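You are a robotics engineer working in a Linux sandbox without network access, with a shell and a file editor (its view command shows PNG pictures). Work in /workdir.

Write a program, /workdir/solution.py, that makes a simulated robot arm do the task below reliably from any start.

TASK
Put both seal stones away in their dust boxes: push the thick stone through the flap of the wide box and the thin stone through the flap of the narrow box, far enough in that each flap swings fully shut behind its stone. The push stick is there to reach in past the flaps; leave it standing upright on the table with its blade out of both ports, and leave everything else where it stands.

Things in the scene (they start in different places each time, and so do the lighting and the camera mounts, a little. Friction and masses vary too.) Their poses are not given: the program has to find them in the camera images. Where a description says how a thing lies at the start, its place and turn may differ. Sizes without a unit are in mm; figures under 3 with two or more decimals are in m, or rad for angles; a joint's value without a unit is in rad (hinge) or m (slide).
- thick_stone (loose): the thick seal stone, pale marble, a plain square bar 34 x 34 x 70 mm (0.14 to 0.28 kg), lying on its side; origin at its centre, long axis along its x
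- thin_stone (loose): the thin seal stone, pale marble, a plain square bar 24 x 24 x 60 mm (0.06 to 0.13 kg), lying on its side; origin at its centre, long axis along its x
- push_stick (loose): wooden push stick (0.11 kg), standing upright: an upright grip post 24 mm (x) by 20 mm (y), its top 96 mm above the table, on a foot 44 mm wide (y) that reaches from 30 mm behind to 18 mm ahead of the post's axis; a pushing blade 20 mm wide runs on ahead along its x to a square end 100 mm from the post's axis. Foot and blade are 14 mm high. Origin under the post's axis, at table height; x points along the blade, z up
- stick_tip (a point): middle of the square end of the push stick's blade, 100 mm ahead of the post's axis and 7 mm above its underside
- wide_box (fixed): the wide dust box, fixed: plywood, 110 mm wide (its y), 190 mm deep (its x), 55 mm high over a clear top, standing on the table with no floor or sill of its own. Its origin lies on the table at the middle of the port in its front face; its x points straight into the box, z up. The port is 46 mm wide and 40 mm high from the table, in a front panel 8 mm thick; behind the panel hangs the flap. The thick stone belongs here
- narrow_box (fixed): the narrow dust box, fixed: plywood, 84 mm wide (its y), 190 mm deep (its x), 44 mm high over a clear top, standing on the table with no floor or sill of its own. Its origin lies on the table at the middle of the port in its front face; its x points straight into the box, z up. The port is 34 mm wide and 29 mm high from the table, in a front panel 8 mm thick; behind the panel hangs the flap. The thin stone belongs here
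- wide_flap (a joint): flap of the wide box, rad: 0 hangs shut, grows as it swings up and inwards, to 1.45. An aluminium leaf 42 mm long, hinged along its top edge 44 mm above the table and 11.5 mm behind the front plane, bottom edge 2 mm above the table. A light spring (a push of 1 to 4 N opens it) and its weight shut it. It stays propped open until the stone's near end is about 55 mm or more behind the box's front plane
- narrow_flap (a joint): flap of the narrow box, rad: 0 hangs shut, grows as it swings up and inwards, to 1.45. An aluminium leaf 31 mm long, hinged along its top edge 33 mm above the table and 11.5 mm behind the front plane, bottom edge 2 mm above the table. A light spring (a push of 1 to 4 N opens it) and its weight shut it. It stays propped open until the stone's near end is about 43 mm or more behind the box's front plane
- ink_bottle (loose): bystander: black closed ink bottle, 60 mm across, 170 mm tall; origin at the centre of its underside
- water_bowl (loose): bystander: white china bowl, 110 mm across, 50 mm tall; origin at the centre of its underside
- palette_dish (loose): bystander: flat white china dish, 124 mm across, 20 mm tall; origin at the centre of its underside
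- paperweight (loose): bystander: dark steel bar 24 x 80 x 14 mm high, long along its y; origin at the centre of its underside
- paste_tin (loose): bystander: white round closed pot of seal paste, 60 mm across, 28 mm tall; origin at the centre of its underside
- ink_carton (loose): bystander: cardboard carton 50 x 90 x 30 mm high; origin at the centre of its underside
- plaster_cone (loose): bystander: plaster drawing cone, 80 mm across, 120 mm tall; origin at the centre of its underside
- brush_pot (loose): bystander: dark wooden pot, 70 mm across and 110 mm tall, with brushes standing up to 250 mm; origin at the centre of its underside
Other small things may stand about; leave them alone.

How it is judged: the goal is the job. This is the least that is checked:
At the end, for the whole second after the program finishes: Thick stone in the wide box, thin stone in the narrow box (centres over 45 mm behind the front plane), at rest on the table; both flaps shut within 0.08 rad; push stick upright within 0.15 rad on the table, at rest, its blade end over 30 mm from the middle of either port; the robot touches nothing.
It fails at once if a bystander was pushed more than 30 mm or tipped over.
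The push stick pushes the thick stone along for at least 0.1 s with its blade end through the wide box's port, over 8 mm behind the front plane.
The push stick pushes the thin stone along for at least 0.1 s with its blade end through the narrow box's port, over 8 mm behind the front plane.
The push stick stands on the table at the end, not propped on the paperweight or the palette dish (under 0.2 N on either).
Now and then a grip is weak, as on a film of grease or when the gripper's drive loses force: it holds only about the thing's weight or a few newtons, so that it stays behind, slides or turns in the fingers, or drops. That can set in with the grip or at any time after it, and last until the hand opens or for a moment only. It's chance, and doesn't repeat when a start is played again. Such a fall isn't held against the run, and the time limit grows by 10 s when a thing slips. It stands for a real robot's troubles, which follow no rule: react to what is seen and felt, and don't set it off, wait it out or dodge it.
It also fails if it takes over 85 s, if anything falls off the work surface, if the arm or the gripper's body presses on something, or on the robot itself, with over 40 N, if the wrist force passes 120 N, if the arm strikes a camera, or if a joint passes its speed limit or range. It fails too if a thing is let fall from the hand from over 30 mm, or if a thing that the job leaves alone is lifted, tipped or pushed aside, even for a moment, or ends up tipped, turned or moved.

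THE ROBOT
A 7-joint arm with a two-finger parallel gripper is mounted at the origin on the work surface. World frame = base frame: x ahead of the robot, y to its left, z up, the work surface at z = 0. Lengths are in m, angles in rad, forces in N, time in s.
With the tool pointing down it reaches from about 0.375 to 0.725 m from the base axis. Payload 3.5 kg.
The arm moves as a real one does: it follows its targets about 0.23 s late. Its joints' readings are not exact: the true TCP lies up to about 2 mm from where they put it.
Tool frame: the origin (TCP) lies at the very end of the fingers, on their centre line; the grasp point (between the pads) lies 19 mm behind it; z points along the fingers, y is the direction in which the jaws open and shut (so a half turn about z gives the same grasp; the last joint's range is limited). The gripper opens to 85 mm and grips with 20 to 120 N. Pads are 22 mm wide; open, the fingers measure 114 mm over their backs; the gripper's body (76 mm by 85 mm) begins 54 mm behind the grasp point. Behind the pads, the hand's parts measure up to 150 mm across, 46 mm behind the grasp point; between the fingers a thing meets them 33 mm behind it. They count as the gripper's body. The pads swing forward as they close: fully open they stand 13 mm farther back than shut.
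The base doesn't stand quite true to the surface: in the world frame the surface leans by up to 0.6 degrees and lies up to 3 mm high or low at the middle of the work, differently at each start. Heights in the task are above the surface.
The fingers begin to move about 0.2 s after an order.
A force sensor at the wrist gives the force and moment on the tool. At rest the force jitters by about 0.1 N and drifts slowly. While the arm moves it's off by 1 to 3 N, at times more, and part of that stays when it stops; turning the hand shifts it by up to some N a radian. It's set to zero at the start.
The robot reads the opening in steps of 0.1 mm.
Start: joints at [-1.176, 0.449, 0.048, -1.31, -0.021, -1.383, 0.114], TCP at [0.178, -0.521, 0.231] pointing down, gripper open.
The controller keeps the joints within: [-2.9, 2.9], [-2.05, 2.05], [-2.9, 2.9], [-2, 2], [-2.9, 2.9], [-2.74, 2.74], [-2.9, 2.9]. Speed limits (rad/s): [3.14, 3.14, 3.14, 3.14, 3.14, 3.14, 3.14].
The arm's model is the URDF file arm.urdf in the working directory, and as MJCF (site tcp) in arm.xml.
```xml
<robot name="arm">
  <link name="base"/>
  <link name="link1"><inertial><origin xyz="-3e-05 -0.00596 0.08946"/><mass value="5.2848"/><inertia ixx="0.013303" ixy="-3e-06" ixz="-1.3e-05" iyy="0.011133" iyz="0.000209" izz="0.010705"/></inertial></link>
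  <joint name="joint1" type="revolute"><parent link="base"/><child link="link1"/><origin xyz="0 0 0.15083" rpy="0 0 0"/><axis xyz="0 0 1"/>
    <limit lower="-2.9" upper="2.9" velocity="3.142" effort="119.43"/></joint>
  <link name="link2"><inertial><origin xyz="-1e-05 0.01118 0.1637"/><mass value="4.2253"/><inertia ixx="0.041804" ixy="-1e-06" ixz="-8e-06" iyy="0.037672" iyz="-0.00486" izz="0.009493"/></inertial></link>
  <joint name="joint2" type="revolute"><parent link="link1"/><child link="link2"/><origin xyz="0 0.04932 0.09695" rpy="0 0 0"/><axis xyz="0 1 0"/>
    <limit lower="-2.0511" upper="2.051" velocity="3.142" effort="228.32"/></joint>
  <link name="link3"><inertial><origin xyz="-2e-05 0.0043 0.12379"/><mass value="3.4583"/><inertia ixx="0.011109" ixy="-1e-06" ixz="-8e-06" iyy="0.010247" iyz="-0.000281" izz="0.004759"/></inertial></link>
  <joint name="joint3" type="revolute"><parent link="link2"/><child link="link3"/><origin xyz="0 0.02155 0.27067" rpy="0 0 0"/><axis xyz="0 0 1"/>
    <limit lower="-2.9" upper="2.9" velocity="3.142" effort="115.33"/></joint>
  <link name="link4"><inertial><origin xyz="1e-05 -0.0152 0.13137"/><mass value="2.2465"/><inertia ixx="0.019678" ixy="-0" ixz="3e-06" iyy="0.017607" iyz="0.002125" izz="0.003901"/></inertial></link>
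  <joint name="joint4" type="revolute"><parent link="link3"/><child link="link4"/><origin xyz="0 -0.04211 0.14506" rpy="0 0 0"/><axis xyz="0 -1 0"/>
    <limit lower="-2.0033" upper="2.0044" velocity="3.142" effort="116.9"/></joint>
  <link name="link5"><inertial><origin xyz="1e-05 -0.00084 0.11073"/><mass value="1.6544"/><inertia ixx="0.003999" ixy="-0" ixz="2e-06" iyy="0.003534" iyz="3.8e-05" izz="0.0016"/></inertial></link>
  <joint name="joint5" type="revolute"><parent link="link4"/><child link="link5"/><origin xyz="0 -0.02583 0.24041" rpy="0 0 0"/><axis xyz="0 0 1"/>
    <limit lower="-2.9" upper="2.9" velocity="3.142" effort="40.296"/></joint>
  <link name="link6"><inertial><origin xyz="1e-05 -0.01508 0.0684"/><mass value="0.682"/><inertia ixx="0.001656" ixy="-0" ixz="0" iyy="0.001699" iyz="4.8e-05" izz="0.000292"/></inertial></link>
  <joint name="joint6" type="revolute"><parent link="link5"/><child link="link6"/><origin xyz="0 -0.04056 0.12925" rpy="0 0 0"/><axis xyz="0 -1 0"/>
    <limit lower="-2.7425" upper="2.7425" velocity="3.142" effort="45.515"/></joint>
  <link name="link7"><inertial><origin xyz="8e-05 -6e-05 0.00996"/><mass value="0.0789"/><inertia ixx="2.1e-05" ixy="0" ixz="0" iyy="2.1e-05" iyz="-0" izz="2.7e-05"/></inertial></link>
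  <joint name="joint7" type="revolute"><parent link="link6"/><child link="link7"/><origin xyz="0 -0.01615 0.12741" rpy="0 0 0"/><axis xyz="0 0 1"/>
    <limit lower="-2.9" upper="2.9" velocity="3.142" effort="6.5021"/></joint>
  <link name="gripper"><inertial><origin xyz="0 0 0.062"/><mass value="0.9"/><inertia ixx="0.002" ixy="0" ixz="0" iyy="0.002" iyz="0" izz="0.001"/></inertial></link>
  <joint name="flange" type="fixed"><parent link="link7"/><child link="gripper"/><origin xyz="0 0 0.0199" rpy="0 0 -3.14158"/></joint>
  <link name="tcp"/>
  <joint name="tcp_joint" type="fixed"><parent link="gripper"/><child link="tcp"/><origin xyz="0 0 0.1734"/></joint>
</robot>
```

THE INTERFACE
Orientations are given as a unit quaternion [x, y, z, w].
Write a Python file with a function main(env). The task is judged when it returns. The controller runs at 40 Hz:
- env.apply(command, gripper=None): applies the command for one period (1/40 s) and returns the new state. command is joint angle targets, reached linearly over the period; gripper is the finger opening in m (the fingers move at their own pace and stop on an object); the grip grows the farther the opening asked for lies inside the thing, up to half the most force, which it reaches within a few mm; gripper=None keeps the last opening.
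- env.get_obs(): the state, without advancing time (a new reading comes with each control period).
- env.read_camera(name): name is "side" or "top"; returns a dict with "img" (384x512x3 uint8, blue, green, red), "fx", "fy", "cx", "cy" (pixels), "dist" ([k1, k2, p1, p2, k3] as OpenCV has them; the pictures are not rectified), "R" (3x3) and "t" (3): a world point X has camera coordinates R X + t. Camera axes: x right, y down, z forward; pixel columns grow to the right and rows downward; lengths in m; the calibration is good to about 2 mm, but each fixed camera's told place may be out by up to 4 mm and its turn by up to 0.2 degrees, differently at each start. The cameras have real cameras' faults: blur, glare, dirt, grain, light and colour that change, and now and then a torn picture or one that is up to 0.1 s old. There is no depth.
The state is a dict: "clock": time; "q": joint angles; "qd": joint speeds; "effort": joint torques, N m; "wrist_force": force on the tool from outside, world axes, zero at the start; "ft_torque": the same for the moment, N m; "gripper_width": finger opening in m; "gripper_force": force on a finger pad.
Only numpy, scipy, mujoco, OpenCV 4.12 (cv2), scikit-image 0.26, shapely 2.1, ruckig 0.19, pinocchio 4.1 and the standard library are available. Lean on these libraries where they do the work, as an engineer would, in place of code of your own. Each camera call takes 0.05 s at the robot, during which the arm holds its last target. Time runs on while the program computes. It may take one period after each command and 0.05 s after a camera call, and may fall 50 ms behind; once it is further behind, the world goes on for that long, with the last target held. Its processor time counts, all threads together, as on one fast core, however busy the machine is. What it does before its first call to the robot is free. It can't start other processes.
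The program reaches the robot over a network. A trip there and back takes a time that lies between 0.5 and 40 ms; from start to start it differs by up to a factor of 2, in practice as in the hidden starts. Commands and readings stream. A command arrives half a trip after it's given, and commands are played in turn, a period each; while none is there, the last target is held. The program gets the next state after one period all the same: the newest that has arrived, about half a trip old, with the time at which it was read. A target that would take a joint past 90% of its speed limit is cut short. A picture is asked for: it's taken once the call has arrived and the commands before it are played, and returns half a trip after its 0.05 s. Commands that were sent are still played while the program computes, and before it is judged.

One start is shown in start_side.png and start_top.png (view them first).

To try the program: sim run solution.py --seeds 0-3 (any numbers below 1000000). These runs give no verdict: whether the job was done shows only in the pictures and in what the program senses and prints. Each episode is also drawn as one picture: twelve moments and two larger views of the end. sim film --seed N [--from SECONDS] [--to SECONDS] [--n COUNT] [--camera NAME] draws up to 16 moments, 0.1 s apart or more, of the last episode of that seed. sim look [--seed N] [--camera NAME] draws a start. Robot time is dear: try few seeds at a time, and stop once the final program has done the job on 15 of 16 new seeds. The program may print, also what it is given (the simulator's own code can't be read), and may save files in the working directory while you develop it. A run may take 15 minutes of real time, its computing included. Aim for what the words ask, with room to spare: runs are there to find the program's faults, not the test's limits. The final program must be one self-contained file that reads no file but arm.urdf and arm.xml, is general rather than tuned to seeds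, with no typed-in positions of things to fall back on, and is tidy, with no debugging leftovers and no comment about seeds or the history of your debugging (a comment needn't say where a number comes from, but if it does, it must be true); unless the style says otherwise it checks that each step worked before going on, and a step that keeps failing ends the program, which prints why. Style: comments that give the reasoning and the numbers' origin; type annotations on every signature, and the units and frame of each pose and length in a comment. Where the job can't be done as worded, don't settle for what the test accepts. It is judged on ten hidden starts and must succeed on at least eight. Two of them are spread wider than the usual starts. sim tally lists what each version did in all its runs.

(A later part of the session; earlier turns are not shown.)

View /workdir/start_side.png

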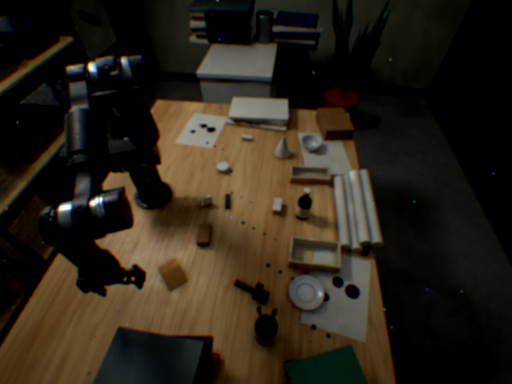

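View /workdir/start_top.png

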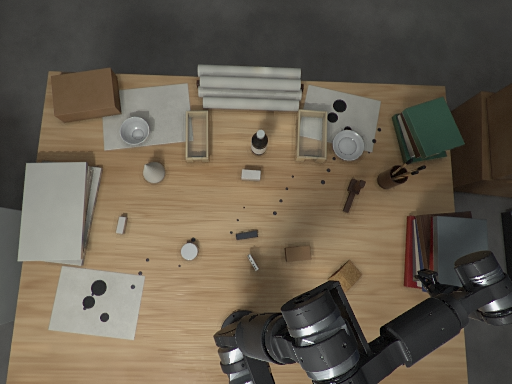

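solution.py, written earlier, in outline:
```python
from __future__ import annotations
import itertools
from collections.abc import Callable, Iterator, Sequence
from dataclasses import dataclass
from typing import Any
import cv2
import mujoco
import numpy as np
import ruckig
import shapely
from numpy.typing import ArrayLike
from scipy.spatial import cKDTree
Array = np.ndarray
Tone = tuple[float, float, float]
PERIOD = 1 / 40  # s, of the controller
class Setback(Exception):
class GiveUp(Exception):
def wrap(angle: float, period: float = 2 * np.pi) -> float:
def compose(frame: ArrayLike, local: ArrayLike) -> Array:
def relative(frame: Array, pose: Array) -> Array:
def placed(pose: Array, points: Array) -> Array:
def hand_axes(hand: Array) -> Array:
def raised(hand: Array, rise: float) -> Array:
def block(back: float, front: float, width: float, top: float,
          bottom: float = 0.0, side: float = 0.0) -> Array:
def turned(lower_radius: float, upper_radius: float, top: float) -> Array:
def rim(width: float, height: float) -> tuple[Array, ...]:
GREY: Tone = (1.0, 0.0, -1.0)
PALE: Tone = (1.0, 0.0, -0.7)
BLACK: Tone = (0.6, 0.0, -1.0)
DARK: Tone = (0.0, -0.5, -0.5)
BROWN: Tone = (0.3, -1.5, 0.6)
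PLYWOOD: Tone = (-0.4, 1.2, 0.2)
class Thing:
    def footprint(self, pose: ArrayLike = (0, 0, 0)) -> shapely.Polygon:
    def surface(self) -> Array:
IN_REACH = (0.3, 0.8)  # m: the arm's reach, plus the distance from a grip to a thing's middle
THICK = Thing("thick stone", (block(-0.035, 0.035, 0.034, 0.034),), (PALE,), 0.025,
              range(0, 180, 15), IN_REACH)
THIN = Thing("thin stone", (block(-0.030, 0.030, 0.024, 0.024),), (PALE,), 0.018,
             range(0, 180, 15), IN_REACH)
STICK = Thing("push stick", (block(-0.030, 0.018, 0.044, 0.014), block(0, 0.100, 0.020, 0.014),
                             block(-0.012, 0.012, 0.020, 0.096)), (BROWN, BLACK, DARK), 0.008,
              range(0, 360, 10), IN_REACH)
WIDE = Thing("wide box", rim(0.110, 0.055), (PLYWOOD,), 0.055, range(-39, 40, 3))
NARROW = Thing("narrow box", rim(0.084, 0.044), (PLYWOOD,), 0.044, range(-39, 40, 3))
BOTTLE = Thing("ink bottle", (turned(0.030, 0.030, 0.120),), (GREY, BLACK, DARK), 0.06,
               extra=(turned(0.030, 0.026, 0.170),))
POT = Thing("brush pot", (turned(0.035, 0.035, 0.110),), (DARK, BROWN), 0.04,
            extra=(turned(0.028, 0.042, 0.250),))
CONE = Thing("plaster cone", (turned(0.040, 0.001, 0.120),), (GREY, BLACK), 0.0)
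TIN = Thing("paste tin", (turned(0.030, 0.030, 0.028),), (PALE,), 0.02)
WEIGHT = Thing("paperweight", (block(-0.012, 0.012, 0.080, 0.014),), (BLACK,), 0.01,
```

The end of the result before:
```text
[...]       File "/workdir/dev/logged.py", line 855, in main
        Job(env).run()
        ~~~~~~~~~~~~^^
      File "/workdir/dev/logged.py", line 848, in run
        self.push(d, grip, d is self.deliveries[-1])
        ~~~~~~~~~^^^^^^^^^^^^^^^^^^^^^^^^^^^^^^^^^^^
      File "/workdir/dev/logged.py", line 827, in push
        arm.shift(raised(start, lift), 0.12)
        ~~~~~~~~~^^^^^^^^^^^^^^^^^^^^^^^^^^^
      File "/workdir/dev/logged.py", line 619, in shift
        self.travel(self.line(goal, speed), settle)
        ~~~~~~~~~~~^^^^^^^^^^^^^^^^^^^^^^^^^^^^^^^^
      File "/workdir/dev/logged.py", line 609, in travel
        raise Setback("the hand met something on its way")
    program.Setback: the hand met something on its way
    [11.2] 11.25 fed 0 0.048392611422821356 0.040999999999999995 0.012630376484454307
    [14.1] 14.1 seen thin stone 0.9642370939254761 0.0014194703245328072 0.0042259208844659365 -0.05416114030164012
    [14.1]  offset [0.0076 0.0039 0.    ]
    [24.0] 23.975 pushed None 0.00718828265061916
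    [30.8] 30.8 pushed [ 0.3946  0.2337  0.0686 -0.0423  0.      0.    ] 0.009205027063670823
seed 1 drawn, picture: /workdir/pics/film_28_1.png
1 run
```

```bash
cd /workdir; cat > dev/lg.py <<'E'
import sys,pickle; sys.path.insert(0,'.')
from solution import *
np.set_printoptions(precision=1,suppress=True,linewidth=200)
log,pics=pickle.load(open(f'data/r{sys.argv[1]}.pkl','rb')); K=Kinematics()
for r in sys.argv[2:]:
    a,b,st=map(float,r.split(':')); print('--')
    for q,g,o in [l for l in log if a<=l[2]['clock']<=b][::int(st)]:
        print('%.2f'%o['clock'],K.forward(q)[0]*1e3,K.forward(o['q'])[0]*1e3,'F',np.array(o['wrist_force']),'T',np.round(o['ft_torque'],2).tolist(),'g %.0f %.1f %.0f'%(g*1e3,o['gripper_width']*1e3,o['gripper_force']))
E
python dev/lg.py 1 3.5:5.4:6 7:8.5:2 8.5:10.7:6 10.7:11.4:1 11.4:12.2:6 29.8:31.2:3
```

View /workdir/pics/film_28_1.png

```text
--
3.50 [451.7  10.8  46.4] [452.3  11.9 103. ] F [ 0.1  3.  -0.3] T [0.03, -0.02, 0.05] g 46 46.0 0
3.65 [451.7  10.8  15.4] [452.4  12.   66.3] F [ 0.9  2.9 -1.5] T [0.01, -0.01, 0.04] g 46 46.0 0
3.80 [451.7  10.8   9. ] [452.   12.   33.9] F [ 1.6  2.7 -0.7] T [0.02, 0.01, 0.05] g 46 46.0 0
3.95 [451.7  10.8   9. ] [451.7  11.5  17.4] F [-0.   2.6 -1.6] T [0.02, -0.01, 0.07] g 14 46.0 0
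4.10 [451.7  10.8   9. ] [451.8  11.   11.8] F [ 0.6  3.  -0.4] T [0.0, 0.01, 0.06] g 14 46.0 0
4.25 [451.7  10.8   9. ] [451.8  10.8  10. ] F [ 0.7  2.5 -0.1] T [-0.0, -0.0, 0.05] g 14 26.5 0
4.40 [451.7  10.8   9. ] [452.2  10.8  10.1] F [ 0.3  2.5 14.7] T [-0.04, 0.05, 0.05] g 14 22.4 61
4.55 [451.6  10.8  15.2] [452.2  10.8  10.1] F [-0.1  2.7 16.2] T [-0.02, 0.14, 0.07] g 14 22.4 61
4.70 [451.7  10.8  42.7] [451.6  10.4  12. ] F [ 1.4  2.4 -2.1] T [0.05, -0.03, 0.04] g 14 22.4 59
4.85 [451.5  10.9  64.2] [449.5   9.3  30.3] F [ 1.3  3.  -0.6] T [0.02, -0.01, 0.03] g 14 22.4 59
5.00 [444.6  20.5  66. ] [450.2  11.   51.4] F [0.3 2.3 0.4] T [0.01, -0.02, 0.04] g 14 22.4 59
5.15 [422.6  51.3  66. ] [448.7  15.2  62.3] F [2.4 1.2 0.1] T [-0.07, -0.13, 0.05] g 14 22.4 59
5.30 [407.2  90.8  66. ] [433.1  39.4  65.2] F [ 0.4  2.  -0.1] T [0.01, 0.0, 0.04] g 14 22.4 59
--
7.00 [453.4 227.   14. ] [453.4 227.   16.6] F [ 1.   2.5 -0.5] T [0.04, -0.01, 0.05] g 14 22.4 59
7.05 [453.4 227.   13.4] [453.4 227.   16. ] F [ 1.3  2.4 -0.8] T [0.03, -0.0, 0.04] g 14 22.4 59
7.10 [453.4 227.   12.8] [453.4 227.   15.4] F [ 0.8  2.5 -0.6] T [0.01, 0.01, 0.04] g 14 22.4 59
7.15 [453.4 227.   12.2] [453.4 227.   14.8] F [ 0.8  2.8 -0.5] T [0.03, -0.01, 0.06] g 14 22.4 59
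7.20 [453.4 227.   11.6] [453.4 227.   14.2] F [ 0.6  2.5 -0.8] T [0.03, 0.01, 0.06] g 14 22.4 59
7.25 [453.4 227.   11. ] [453.4 227.   13.6] F [ 0.7  2.3 -0.7] T [0.0, 0.01, 0.05] g 14 22.4 59
7.30 [453.4 227.   10.4] [453.4 227.   13. ] F [ 0.7  2.1 -0.8] T [0.02, 0.02, 0.03] g 14 22.4 59
7.35 [453.4 227.    9.8] [453.4 227.1  12.4] F [ 0.4  2.2 -0.5] T [0.01, 0.02, 0.04] g 14 22.4 59
7.40 [453.4 227.    9.2] [453.4 227.1  11.8] F [ 0.8  2.2 -0.5] T [0.03, 0.01, 0.03] g 14 22.4 59
7.45 [453.4 227.    8.6] [453.3 227.   11.2] F [ 0.9  2.5 -0.4] T [0.02, -0.01, 0.05] g 14 22.4 59
7.50 [453.4 227.    8. ] [453.3 227.1  10.7] F [ 0.7  2.4 -0.3] T [0.0, 0.02, 0.04] g 14 22.4 59
7.55 [453.4 227.    7.4] [453.3 227.   10.1] F [-0.   3.   8.4] T [0.21, 0.08, 0.05] g 14 22.4 60
7.60 [453.3 227.   10.6] [453.3 227.   10.1] F [ 0.5  3.  11.6] T [0.13, 0.08, 0.05] g 14 22.4 60
7.65 [453.3 227.   10.6] [453.3 227.   10.1] F [ 0.5  2.9 13.3] T [0.13, 0.09, 0.05] g 14 22.4 61
7.70 [453.3 227.   10.6] [453.3 227.   10.1] F [ 0.6  2.8 13.4] T [0.13, 0.07, 0.05] g 14 22.4 61
7.75 [453.3 227.   10.6] [453.3 227.   10.1] F [ 0.6  2.7 13.3] T [0.12, 0.08, 0.04] g 14 22.4 61
7.80 [453.3 227.   10.7] [453.3 227.   10.1] F [ 0.5  2.8 13.4] T [0.13, 0.06, 0.05] g 14 22.4 61
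7.85 [453.4 227.   11.3] [453.3 227.   10.1] F [ 0.5  2.8 13.3] T [0.1, 0.05, 0.03] g 14 22.4 61
7.90 [453.4 227.   12.4] [453.3 227.   10.1] F [ 0.8  2.9 13. ] T [0.13, 0.03, 0.04] g 14 22.4 61
7.95 [453.4 227.   12.6] [453.3 227.   10.1] F [ 0.8  2.8 13.1] T [0.14, 0.05, 0.04] g 14 22.4 61
8.00 [453.4 227.   12.6] [453.3 227.   10.1] F [ 0.9  2.7 10. ] T [0.07, 0.02, 0.05] g 14 22.4 60
8.05 [453.4 227.   12.6] [453.3 227.1  10.1] F [1.  2.6 6.7] T [0.03, -0.01, 0.06] g 14 22.4 60
8.10 [453.4 227.   12.6] [453.3 227.   10.1] F [1.6 2.8 4.5] T [0.1, -0.15, 0.04] g 14 22.4 60
8.15 [453.4 227.   12.6] [453.  226.9  10.2] F [1.6 2.7 2.8] T [0.1, -0.11, 0.03] g 14 22.4 59
8.20 [453.4 227.   12.6] [452.7 226.7  10.2] F [ 1.   2.9 -0.5] T [0.04, -0.02, 0.04] g 14 22.4 59
8.25 [453.4 227.   12.6] [452.5 226.6  10.4] F [ 0.7  2.6 -0.7] T [0.0, -0.01, 0.03] g 14 22.4 59
8.30 [453.6 227.   12.6] [452.5 226.5  10.7] F [ 0.7  2.6 -0.4] T [0.01, 0.01, 0.04] g 14 22.4 59
8.35 [454.5 227.   12.6] [452.5 226.6  11. ] F [ 0.7  2.4 -0.6] T [0.01, -0.01, 0.05] g 14 22.4 59
8.40 [455.5 226.9  12.6] [452.5 226.6  11.2] F [ 1.   2.5 -0.4] T [0.02, 0.0, 0.04] g 14 22.4 59
8.45 [456.5 226.9  12.6] [452.4 226.5  11.4] F [ 0.9  2.5 -0.9] T [0.01, 0.0, 0.07] g 14 22.4 59
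8.50 [457.5 226.9  12.6] [452.4 226.5  11.8] F [ 0.9  2.4 -0.7] T [0.02, -0.01, 0.03] g 14 22.4 59
--
8.50 [457.5 226.9  12.6] [452.4 226.5  11.8] F [ 0.9  2.4 -0.7] T [0.02, -0.01, 0.03] g 14 22.4 59
8.65 [460.5 226.7  12.6] [455.4 227.2  13.7] F [ 0.6  2.6 -0.5] T [0.01, -0.0, 0.05] g 14 22.4 59
8.80 [463.5 226.6  12.6] [458.9 227.1  13.7] F [ 0.8  2.4 -0.8] T [0.01, -0.0, 0.05] g 14 22.4 59
8.95 [466.4 226.5  12.6] [461.9 226.7  13.1] F [ 0.6  2.5 -0.9] T [0.01, 0.01, 0.04] g 14 22.4 59
9.10 [469.4 226.4  12.6] [465.  226.5  12.8] F [ 0.8  2.2 -0.7] T [0.02, 0.0, 0.02] g 14 22.4 59
9.25 [472.4 226.2  12.6] [468.  226.3  12.7] F [ 1.1  2.7 -0.5] T [0.03, 0.01, 0.05] g 14 22.4 59
9.40 [475.4 226.1  12.6] [471.  226.2  12.7] F [ 0.6  2.6 -1. ] T [0.01, 0.01, 0.04] g 14 22.4 59
9.55 [478.4 226.   12.6] [474.  226.1  12.6] F [ 1.   2.8 -0.5] T [0.03, -0.0, 0.05] g 14 22.4 59
9.70 [481.3 225.9  12.6] [476.9 226.   12.6] F [ 1.   2.5 -0.4] T [0.02, 0.01, 0.04] g 14 22.4 59
9.85 [484.3 225.7  12.6] [479.9 225.9  12.6] F [ 0.7  2.4 -0.4] T [0.02, 0.02, 0.03] g 14 22.4 59
10.00 [487.3 225.6  12.6] [482.1 225.8  12.4] F [-1.6  2.6 -0.8] T [0.03, 0.46, 0.06] g 14 22.4 59
10.15 [490.3 225.5  12.6] [485.  225.8  12.2] F [-2.4  2.5 -1.4] T [0.04, 0.65, 0.04] g 14 22.4 59
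10.30 [493.2 225.4  12.6] [488.2 225.7  12.2] F [-1.5  2.2 -2.9] T [0.03, 0.62, 0.06] g 14 22.4 59
10.45 [496.2 225.2  12.6] [491.6 225.7  12.4] F [-1.2  2.7 -2.6] T [0.02, 0.48, 0.05] g 14 22.4 59
10.60 [499.2 225.1  12.6] [494.8 225.6  12.6] F [-0.2  2.6 -3.3] T [0.04, 0.38, 0.04] g 14 22.4 59
--
10.70 [501.2 225.   12.6] [496.8 225.5  12.6] F [-0.5  2.4 -2.7] T [0.02, 0.32, 0.04] g 14 22.4 59
10.72 [501.7 225.   12.6] [497.3 225.5  12.7] F [-0.5  2.4 -3.1] T [0.02, 0.32, 0.03] g 14 22.4 59
10.75 [502.2 225.   12.6] [497.8 225.5  12.7] F [-0.2  2.6 -3.1] T [0.03, 0.29, 0.04] g 14 22.4 59
10.78 [502.7 225.   12.6] [498.3 225.5  12.7] F [-0.5  2.7 -2.8] T [0.01, 0.29, 0.05] g 14 22.4 59
10.80 [503.2 224.9  12.6] [498.8 225.4  12.7] F [-0.5  2.8 -2.8] T [0.04, 0.27, 0.04] g 14 22.4 59
10.82 [503.7 224.9  12.6] [499.3 225.4  12.7] F [-0.4  3.  -2.6] T [0.01, 0.27, 0.05] g 14 22.4 59
10.85 [504.2 224.9  12.6] [499.8 225.4  12.7] F [-0.4  3.  -2.4] T [0.03, 0.26, 0.06] g 14 22.4 59
10.88 [504.7 224.9  12.6] [500.3 225.4  12.7] F [-0.1  2.6 -2.5] T [0.02, 0.25, 0.04] g 14 22.4 59
10.90 [505.1 224.9  12.6] [500.8 225.4  12.7] F [ 0.1  2.7 -2.3] T [0.03, 0.26, 0.04] g 14 22.4 59
10.93 [505.6 224.8  12.6] [501.3 225.3  12.7] F [ 0.1  2.5 -2.6] T [0.03, 0.24, 0.05] g 14 22.4 59
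10.95 [506.1 224.8  12.6] [501.7 225.3  12.7] F [-2.9  3.5 -1.1] T [0.17, 0.84, 0.11] g 14 22.4 60
10.97 [506.3 224.8  12.6] [501.7 225.3  12.7] F [-5.5  3.7  2.3] T [0.32, 1.23, 0.15] g 14 22.4 61
11.00 [506.3 224.8  12.6] [501.7 225.3  12.7] F [-8.2  3.5  4.5] T [0.33, 1.63, 0.17] g 14 22.4 63
11.03 [506.3 224.8  12.6] [501.7 225.2  12.7] F [-10.7   4.    6. ] T [0.42, 2.04, 0.2] g 14 22.4 64
11.05 [501.2 225.3  12.7] [501.7 225.2  12.7] F [-12.8   3.9   8. ] T [0.43, 2.38, 0.24] g 14 22.4 66
11.07 [501.2 225.3  12.7] [501.7 225.2  12.7] F [-14.4   3.5   9.5] T [0.4, 2.64, 0.25] g 14 22.4 66
11.10 [501.2 225.3  12.7] [501.7 225.2  12.7] F [-15.5   3.4  11.1] T [0.39, 2.85, 0.23] g 14 22.4 67
11.12 [501.2 225.3  12.7] [501.7 225.2  12.7] F [-14.2   3.3   8.9] T [0.34, 2.61, 0.22] g 14 22.4 66
11.15 [501.2 225.3  12.7] [501.7 225.2  12.7] F [-14.7   3.4  10. ] T [0.38, 2.68, 0.24] g 14 22.4 67
11.18 [501.2 225.3  12.7] [501.7 225.2  12.7] F [-14.5   3.2   9.5] T [0.35, 2.64, 0.23] g 14 22.4 67
11.20 [501.2 225.3  12.7] [501.7 225.2  12.7] F [-14.1   3.7   9.8] T [0.43, 2.59, 0.25] g 14 22.4 66
11.22 [501.2 225.3  12.7] [501.7 225.2  12.7] F [-12.1   4.3  10.6] T [0.57, 2.21, 0.25] g 14 22.4 65
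11.25 [501.2 225.3  12.7] [501.7 225.2  12.6] F [-11.1   4.2  10.1] T [0.51, 2.09, 0.21] g 14 22.4 65
11.28 [501.2 225.3  12.7] [501.7 225.3  12.4] F [-9.8  4.5  8.3] T [0.5, 1.84, 0.21] g 14 22.4 64
11.30 [501.1 225.2  12.5] [501.7 225.3  12.3] F [-8.8  4.6  7.2] T [0.51, 1.7, 0.19] g 14 22.4 63
11.32 [500.8 225.2  12.3] [501.7 225.3  12.1] F [-7.6  4.6  6. ] T [0.51, 1.51, 0.16] g 14 22.4 63
11.35 [500.5 225.2  11.9] [501.6 225.3  12. ] F [-6.7  4.7  5. ] T [0.5, 1.37, 0.17] g 14 22.4 62
11.38 [500.1 225.1  11.5] [501.6 225.3  11.9] F [-5.8  4.6  4.4] T [0.48, 1.26, 0.16] g 14 22.4 62
11.40 [499.8 225.1  11.3] [501.6 225.3  11.8] F [-5.2  4.5  3.4] T [0.47, 1.12, 0.15] g 14 22.4 61
--
11.40 [499.8 225.1  11.3] [501.6 225.3  11.8] F [-5.2  4.5  3.4] T [0.47, 1.12, 0.15] g 14 22.4 61
11.55 [499.7 225.1  11.1] [501.4 224.8  10.7] F [ 0.5  2.7 -2.3] T [0.06, 0.15, 0.05] g 46 22.4 59
11.70 [499.7 225.1  11.1] [500.6 224.6  10.6] F [ 0.6  2.3 -0.4] T [0.03, 0.02, 0.04] g 46 27.2 0
11.85 [499.5 225.1  11.3] [500.4 225.   11.3] F [0.7 2.3 0.2] T [0.03, -0.01, 0.05] g 46 45.9 0
12.00 [491.2 225.4  16.8] [499.6 225.1  11.4] F [ 1.4  2.  -0.4] T [0.01, -0.02, 0.07] g 46 46.0 0
12.15 [484.8 225.7  21.1] [496.  224.9  14.8] F [ 1.2  2.6 -0.4] T [0.01, -0.01, 0.04] g 46 46.0 0
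--
29.80 [376.2 234.5  69.2] [374.9 234.4  68.6] F [ 0.7  2.3 -1.2] T [0.04, 0.02, 0.04] g 10 19.2 62
29.88 [379.1 234.4  69.2] [375.1 234.4  68.8] F [ 0.7  2.5 -1.1] T [0.02, 0.03, 0.04] g 10 19.2 62
29.95 [382.  234.3  69.2] [376.1 234.4  69.3] F [ 1.   2.5 -1.4] T [0.02, 0.05, 0.05] g 10 19.2 62
30.02 [385.  234.2  69.2] [378.1 234.6  70.3] F [ 1.   2.3 -0.8] T [0.03, 0.03, 0.04] g 10 19.2 62
30.10 [388.  234.   69.2] [380.5 234.5  70.5] F [ 0.6  2.8 -1.1] T [0.02, 0.03, 0.03] g 10 19.2 62
30.18 [391.  233.9  69.2] [383.  234.3  70.2] F [ 0.5  2.8 -1.1] T [0.02, 0.04, 0.04] g 10 19.2 62
30.25 [393.9 233.8  69.2] [385.6 234.2  69.9] F [ 0.7  2.8 -0.7] T [0.02, 0.03, 0.05] g 10 19.2 62
30.32 [396.9 233.7  69.2] [388.4 234.1  69.7] F [ 1.1  2.5 -1.1] T [0.0, 0.03, 0.03] g 10 19.2 62
30.40 [399.9 233.5  69.2] [391.3 233.9  69.5] F [ 1.2  2.9 -1.3] T [0.03, 0.01, 0.04] g 10 19.2 62
30.48 [402.9 233.4  69.2] [394.  233.7  69.4] F [-1.7  2.7  1.3] T [0.05, 0.75, 0.03] g 10 19.2 62
30.55 [405.8 233.3  69.2] [394.6 233.6  68.7] F [-12.2   3.1   6.2] T [0.13, 2.42, 0.06] g 10 19.2 62
30.62 [394.1 233.7  68.6] [394.7 234.   68.6] F [-25.5   3.1  19.1] T [0.07, 4.3, -0.01] g 10 19.2 64
30.70 [394.1 233.7  68.6] [394.8 234.2  68.6] F [-26.    2.7  20.9] T [-0.13, 4.34, -0.08] g 10 19.2 65
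30.77 [394.1 233.7  68.6] [394.6 234.4  68.4] F [-16.    1.5  14.5] T [-0.36, 2.51, -0.11] g 10 19.2 64
30.85 [393.9 233.7  68.6] [394.4 234.5  68.3] F [-9.6  1.1  9.9] T [-0.37, 1.56, -0.09] g 10 19.2 63
30.93 [390.5 233.9  68.7] [394.3 234.5  68.2] F [-6.   1.3  7.2] T [-0.3, 1.02, -0.06] g 10 19.2 63
31.00 [383.5 234.2  69. ] [394.1 234.5  68.1] F [-1.7  1.3  3.6] T [-0.21, 0.27, -0.04] g 10 19.2 63
31.07 [377.3 234.5  69.1] [393.5 234.8  68. ] F [ 1.5  2.4 -0.7] T [0.0, -0.03, 0.04] g 10 19.2 62
31.15 [389.5 234.8  68.3] [389.7 233.5  68.1] F [ 1.5  1.7 -1.6] T [-0.06, -0.04, 0.04] g 10 19.2 62
```

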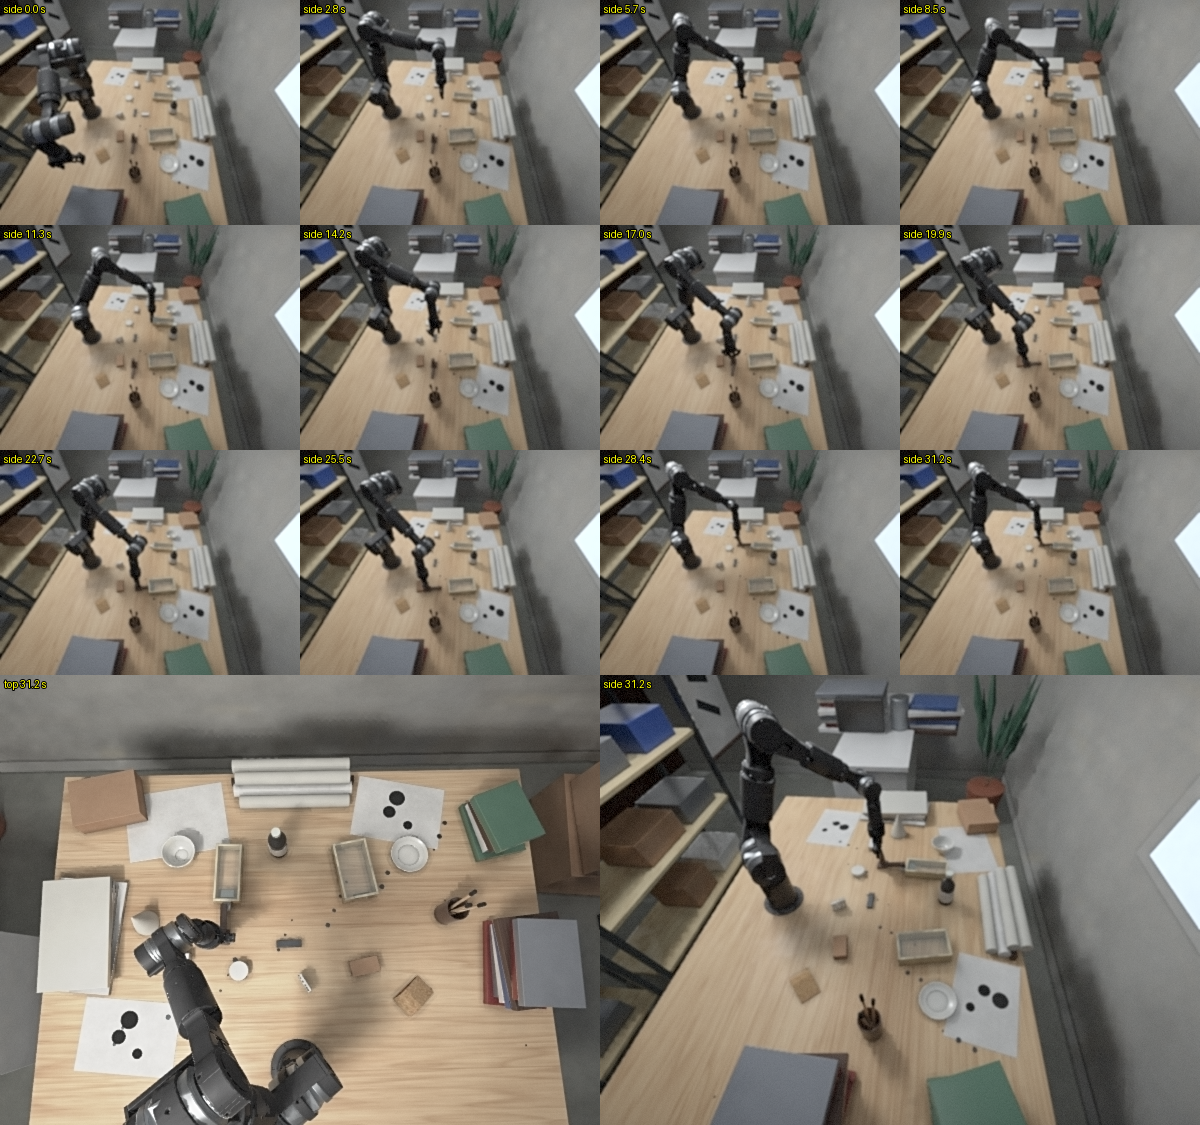

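```bash
cd /workdir; python dev/lg.py 1 16.3:18:6 19.5:21.3:6 21.3:25.3:5 27.8:29.8:6; python -c "
import pickle;print(pickle.load(open('/tmp/res.pkl','rb'))[1])
import cv2;i=cv2.imread('pics/film_28_1.png');cv2.imwrite('/tmp/m.png',cv2.resize(cv2.hconcat([i[830:980,170:320],i[780:930,820:970]]),None,fx=5,fy=5,interpolation=cv2.INTER_CUBIC))"
```

View /tmp/m.png

```text
--
16.30 [ 408.9 -230.4   60. ] [ 408.8 -231.3   60.8] F [-0.6 -1.   5.9] T [-0.25, 0.14, 0.01] g 10 19.2 59
16.45 [ 408.9 -230.4   66. ] [ 408.8 -231.2   60.8] F [-0.5 -1.4  6.3] T [-0.28, 0.17, 0.01] g 10 19.2 59
16.60 [ 408.9 -230.4   89.2] [ 408.1 -230.6   62.2] F [-0.6 -0.1 -2.5] T [0.02, 0.01, -0.02] g 10 19.2 59
16.75 [ 408.7 -230.4  101.8] [ 407.4 -230.    78.4] F [-0.8  0.1 -0.6] T [0.03, -0.0, -0.0] g 10 19.2 59
16.90 [ 406.  -230.8  102. ] [ 408.6 -230.3   94.1] F [ 0.1 -0.4 -0.7] T [0.03, -0.01, 0.0] g 10 19.2 59
17.05 [ 399.3 -231.6  102. ] [ 407.5 -230.   100. ] F [-0.2  0.  -1.3] T [0.05, 0.01, -0.0] g 10 19.2 59
17.20 [ 390.7 -232.5  102. ] [ 405.5 -230.6  102.4] F [ 0.   0.4 -1.5] T [0.01, -0.01, 0.01] g 10 19.2 59
17.35 [ 382.1 -233.3  102. ] [ 397.4 -230.3  102.7] F [ 0.4 -0.1 -2.3] T [0.02, 0.0, -0.01] g 10 19.2 59
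17.50 [ 373.5 -233.9  102. ] [ 388.5 -231.   102.9] F [ 1.2  1.2 -1.6] T [0.04, -0.0, 0.02] g 10 19.2 59
17.65 [ 365.1 -234.3  102. ] [ 379.7 -231.8  102.9] F [ 0.3  0.9 -1.2] T [0.02, 0.02, 0.03] g 10 19.2 59
17.80 [ 359.1 -234.5  102. ] [ 371.1 -232.7  102.9] F [ 1.   2.  -1.3] T [0.02, 0.01, 0.03] g 10 19.2 59
17.95 [ 357.1 -234.6  101.2] [ 363.7 -233.9  103. ] F [ 0.3  1.8 -1.6] T [-0.06, 0.07, 0.06] g 10 19.2 59
--
19.50 [ 357.  -234.6   59.9] [ 357.  -234.6   62.5] F [ 0.7  2.9 -0.9] T [0.02, 0.01, 0.05] g 10 19.2 59
19.65 [ 357.2 -234.6   61.7] [ 357.3 -234.6   61.1] F [-0.1  4.2 10.5] T [0.2, 0.35, 0.05] g 10 19.2 60
19.80 [ 357.2 -234.6   61.7] [ 357.3 -234.6   61.1] F [-2.5  5.  17.8] T [0.41, 0.8, 0.06] g 10 19.2 61
19.95 [ 357.1 -234.6   63.4] [ 357.3 -234.6   61.1] F [-1.4  4.5 16.7] T [0.28, 0.59, 0.05] g 10 19.2 61
20.10 [ 357.  -234.6   67.2] [ 357.1 -234.6   61.3] F [ 0.6  2.9 -1.2] T [-0.01, -0.0, 0.03] g 10 19.2 59
20.25 [ 357.  -234.6   67.2] [ 355.3 -233.9   63.7] F [ 0.7  3.2 -1.1] T [0.0, 0.01, 0.05] g 10 19.2 59
20.40 [ 357.  -234.6   67.2] [ 356.2 -234.4   65.9] F [ 0.6  2.9 -1.3] T [0.01, 0.01, 0.05] g 10 19.2 59
20.55 [ 360.6 -233.9   67.2] [ 356.6 -234.6   66.7] F [ 0.7  2.9 -1.1] T [0.02, 0.02, 0.05] g 10 19.2 59
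20.70 [ 366.5 -232.7   67.2] [ 359.2 -234.9   68.1] F [ 0.8  2.8 -0.4] T [0.01, 0.03, 0.06] g 10 19.2 59
20.85 [ 372.4 -231.6   67.2] [ 364.1 -233.9   68.2] F [ 0.4  2.6 -1.3] T [0.02, 0.01, 0.07] g 10 19.2 59
21.00 [ 378.3 -230.5   67.2] [ 369.7 -232.5   67.7] F [ 0.6  3.3 -1. ] T [0.02, 0.02, 0.06] g 10 19.2 59
21.15 [ 384.1 -229.3   67.2] [ 375.5 -231.1   67.4] F [ 0.7  3.  -1.7] T [-0.0, 0.01, 0.04] g 10 19.2 59
21.30 [ 390.  -228.2   67.2] [ 381.3 -229.9   67.3] F [ 0.8  3.  -1. ] T [0.02, -0.0, 0.05] g 10 19.2 59
--
21.30 [ 390.  -228.2   67.2] [ 381.3 -229.9   67.3] F [ 0.8  3.  -1. ] T [0.02, -0.0, 0.05] g 10 19.2 59
21.43 [ 394.9 -227.3   67.2] [ 386.2 -229.    67.2] F [ 0.7  2.8 -0.9] T [0.02, 0.01, 0.05] g 10 19.2 59
21.55 [ 399.8 -226.3   67.2] [ 391.1 -228.    67.2] F [ 0.4  3.2 -0.9] T [0.02, 0.0, 0.07] g 10 19.2 59
21.68 [ 404.7 -225.4   67.2] [ 396.  -227.1   67.2] F [ 0.7  3.  -0.9] T [-0.0, 0.01, 0.05] g 10 19.2 59
21.80 [ 409.6 -224.4   67.2] [ 400.9 -226.1   67.2] F [ 0.9  3.2 -0.7] T [0.01, 0.01, 0.06] g 10 19.2 59
21.93 [ 414.5 -223.5   67.2] [ 405.8 -225.2   67.2] F [ 0.4  2.6 -1.3] T [0.01, 0.01, 0.04] g 10 19.2 59
22.05 [ 419.4 -222.5   67.2] [ 410.7 -224.2   67.2] F [ 1.   2.6 -1. ] T [0.03, 0.02, 0.05] g 10 19.2 59
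22.18 [ 424.3 -221.6   67.2] [ 415.6 -223.3   67.2] F [ 0.6  3.3 -1.4] T [0.01, 0.01, 0.06] g 10 19.2 59
22.30 [ 429.2 -220.6   67.2] [ 420.3 -222.3   67.2] F [ 0.3  2.7 -0.8] T [-0.03, 0.15, 0.04] g 10 19.2 59
22.43 [ 434.1 -219.7   67.2] [ 425.1 -221.4   67.1] F [ 0.   2.5 -1.2] T [-0.04, 0.22, 0.05] g 10 19.2 59
22.55 [ 438.9 -218.8   67.2] [ 430.  -220.5   67.1] F [-0.2  2.7 -1.4] T [-0.01, 0.26, 0.05] g 10 19.2 59
22.68 [ 443.8 -217.8   67.2] [ 435.  -219.5   67.1] F [ 0.   2.5 -1.2] T [-0.04, 0.27, 0.03] g 10 19.2 59
22.80 [ 448.7 -216.9   67.2] [ 439.9 -218.6   67.1] F [-0.5  3.  -1.4] T [-0.04, 0.28, 0.05] g 10 19.2 59
22.93 [ 453.6 -215.9   67.2] [ 444.9 -217.6   67.1] F [ 0.   3.  -1.3] T [-0.04, 0.27, 0.05] g 10 19.2 59
23.05 [ 458.5 -215.    67.2] [ 449.8 -216.7   67.2] F [-0.1  3.  -2. ] T [-0.03, 0.27, 0.03] g 10 19.2 59
23.18 [ 463.4 -214.    67.2] [ 454.8 -215.7   67.2] F [ 0.5  2.7 -1.8] T [-0.03, 0.23, 0.06] g 10 19.2 59
23.30 [ 468.3 -213.1   67.2] [ 459.7 -214.8   67.2] F [ 0.5  3.1 -1.5] T [-0.03, 0.15, 0.04] g 10 19.2 59
23.43 [ 473.2 -212.1   67.2] [ 464.6 -213.8   67.2] F [ 0.5  3.2 -2. ] T [-0.0, 0.16, 0.03] g 10 19.2 59
23.55 [ 478.1 -211.2   67.2] [ 469.5 -212.9   67.2] F [ 0.3  2.9 -1.9] T [-0.0, 0.15, 0.05] g 10 19.2 59
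23.68 [ 480.7 -210.7   67.2] [ 474.3 -211.9   67.2] F [ 0.4  2.7 -1.8] T [-0.01, 0.15, 0.05] g 10 19.2 59
23.80 [ 480.7 -210.7   67.2] [ 478.2 -211.2   67.2] F [ 0.8  2.6 -1.9] T [-0.03, 0.13, 0.04] g 10 19.2 59
23.93 [ 480.7 -210.7   67.2] [ 479.9 -210.8   67.2] F [ 0.6  2.8 -2. ] T [-0.01, 0.12, 0.07] g 10 19.2 59
24.05 [ 480.  -210.8   67.2] [ 480.4 -210.7   67.2] F [ 0.4  3.  -2.1] T [0.0, 0.14, 0.04] g 10 19.2 59
24.18 [ 469.4 -212.9   67.2] [ 480.5 -210.7   67.2] F [ 0.4  2.8 -1.9] T [-0.03, 0.12, 0.06] g 10 19.2 59
24.30 [ 455.  -215.7   67.2] [ 477.5 -210.4   66.2] F [ 1.9  2.4 -2.1] T [0.0, 0.03, 0.04] g 10 19.2 59
24.43 [ 440.5 -218.4   67.2] [ 466.3 -211.7   66.4] F [ 1.6  2.5 -2.6] T [-0.0, 0.03, 0.05] g 10 19.2 59
24.55 [ 426.1 -221.2   67.2] [ 452.2 -215.2   66.9] F [ 1.2  2.4 -2.4] T [-0.04, 0.1, 0.04] g 10 19.2 59
24.68 [ 411.7 -224.    67.2] [ 436.4 -218.7   67.1] F [ 0.3  3.4 -2.3] T [-0.01, 0.18, 0.06] g 10 19.2 59
24.80 [ 397.2 -226.8   67.2] [ 421.8 -223.2   67.3] F [ 0.3  2.3 -1.7] T [-0.08, 0.13, 0.05] g 10 19.2 59
24.93 [ 382.8 -229.6   67.2] [ 408.2 -225.3   67.4] F [ 1.   3.  -1.3] T [0.03, 0.0, 0.04] g 10 19.2 59
25.05 [ 368.3 -232.4   67.2] [ 394.  -227.7   67.4] F [ 0.5  3.  -0.9] T [0.03, 0.02, 0.05] g 10 19.2 59
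25.18 [ 357.8 -234.4   67.2] [ 379.7 -230.3   67.3] F [ 1.3  3.1 -0.8] T [0.02, 0.0, 0.04] g 10 19.2 59
25.30 [ 357.  -234.6   67.4] [ 367.  -232.8   67.3] F [ 0.5  3.  -0.8] T [0.01, 0.06, 0.05] g 10 19.2 59
--
27.80 [375.4 234.6  70. ] [377.6 236.4  77.1] F [-3.1  2.3 11.5] T [-0.02, -0.51, 0.04] g 10 19.2 61
27.95 [375.4 234.6  70. ] [376.8 236.   73.6] F [-2.8  2.7 10.3] T [0.06, -0.35, 0.08] g 10 19.2 62
28.10 [375.4 234.6  68.3] [376.6 235.9  72.5] F [-3.1  3.2 11.7] T [0.07, -0.31, 0.06] g 10 19.2 62
28.25 [375.4 234.6  66.5] [376.6 236.   71.3] F [-3.6  2.8 12.7] T [0.02, -0.38, 0.06] g 10 19.2 63
28.40 [375.4 234.6  64.7] [376.6 236.   69.7] F [-2.7  2.5  9.5] T [0.06, -0.24, 0.07] g 10 19.2 63
28.55 [375.4 234.6  62.9] [376.7 236.   68. ] F [-2.6  2.8 10.4] T [0.07, -0.29, 0.05] g 10 19.2 63
28.70 [375.4 234.6  61.1] [376.6 235.9  66.1] F [-3.3  2.5 11.7] T [-0.02, -0.45, 0.04] g 10 19.2 63
28.85 [375.4 234.6  59.3] [376.6 235.9  64.2] F [-2.6  2.5  9.5] T [0.01, -0.34, 0.06] g 10 19.2 63
29.00 [376.6 235.9  63.7] [376.6 236.   63.1] F [-6.9  2.  25.8] T [-0.24, 0.42, 0.05] g 10 19.2 65
29.15 [376.6 235.9  63.7] [376.6 236.1  63.2] F [-3.2  1.8 15.9] T [-0.31, -0.2, 0.05] g 10 19.2 64
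29.30 [376.  235.3  66.5] [376.7 236.2  63.6] F [-1.3  2.7  6.6] T [0.01, -0.32, 0.06] g 10 19.2 63
29.45 [375.4 234.6  69.2] [376.7 236.2  64.4] F [1.4 2.8 0.7] T [0.02, -0.2, 0.05] g 10 19.2 62
29.60 [375.4 234.6  69.2] [374.2 234.2  66.8] F [ 1.2  2.2 -1.1] T [-0.03, 0.02, 0.04] g 10 19.2 62
29.75 [375.5 234.6  69.2] [374.8 234.5  68.4] F [ 0.9  2.4 -1. ] T [0.03, 0.02, 0.04] g 10 19.2 62
{'thin stone': (0.9747785329818726, array([0.45961746, 0.01167449, 0.12098042])), 'paste tin': (0.9575293064117432, array([0.29  , 0.1868, 0.    ])), 'paperweight': (0.9492790102958679, array([0.37244702, 0.02824699, 0.        ])), 'narrow box': (0.9272253513336182, array([ 0.50531811,  0.22484339, -0.0422511 ])), 'push stick': (0.9679044485092163, array([ 0.4051282 , -0.23209935,  4.75902115])), 'brush pot': (0.9125145077705383, array([ 0.45875, -0.479  ,  0.     ])), 'wide box': (0.901703953742981, array([ 0.50822815, -0.20538018,  0.19076452])), 'thick stone': (0.9020847082138062, array([0.33099265, 0.37854386, 1.4795605 ])), 'ink bottle': (0.7907551527023315, array([0.686, 0.058, 0.   ])), 'plaster cone': (0.8955698609352112, array([0.448  , 0.48925, 0.     ]))}
```

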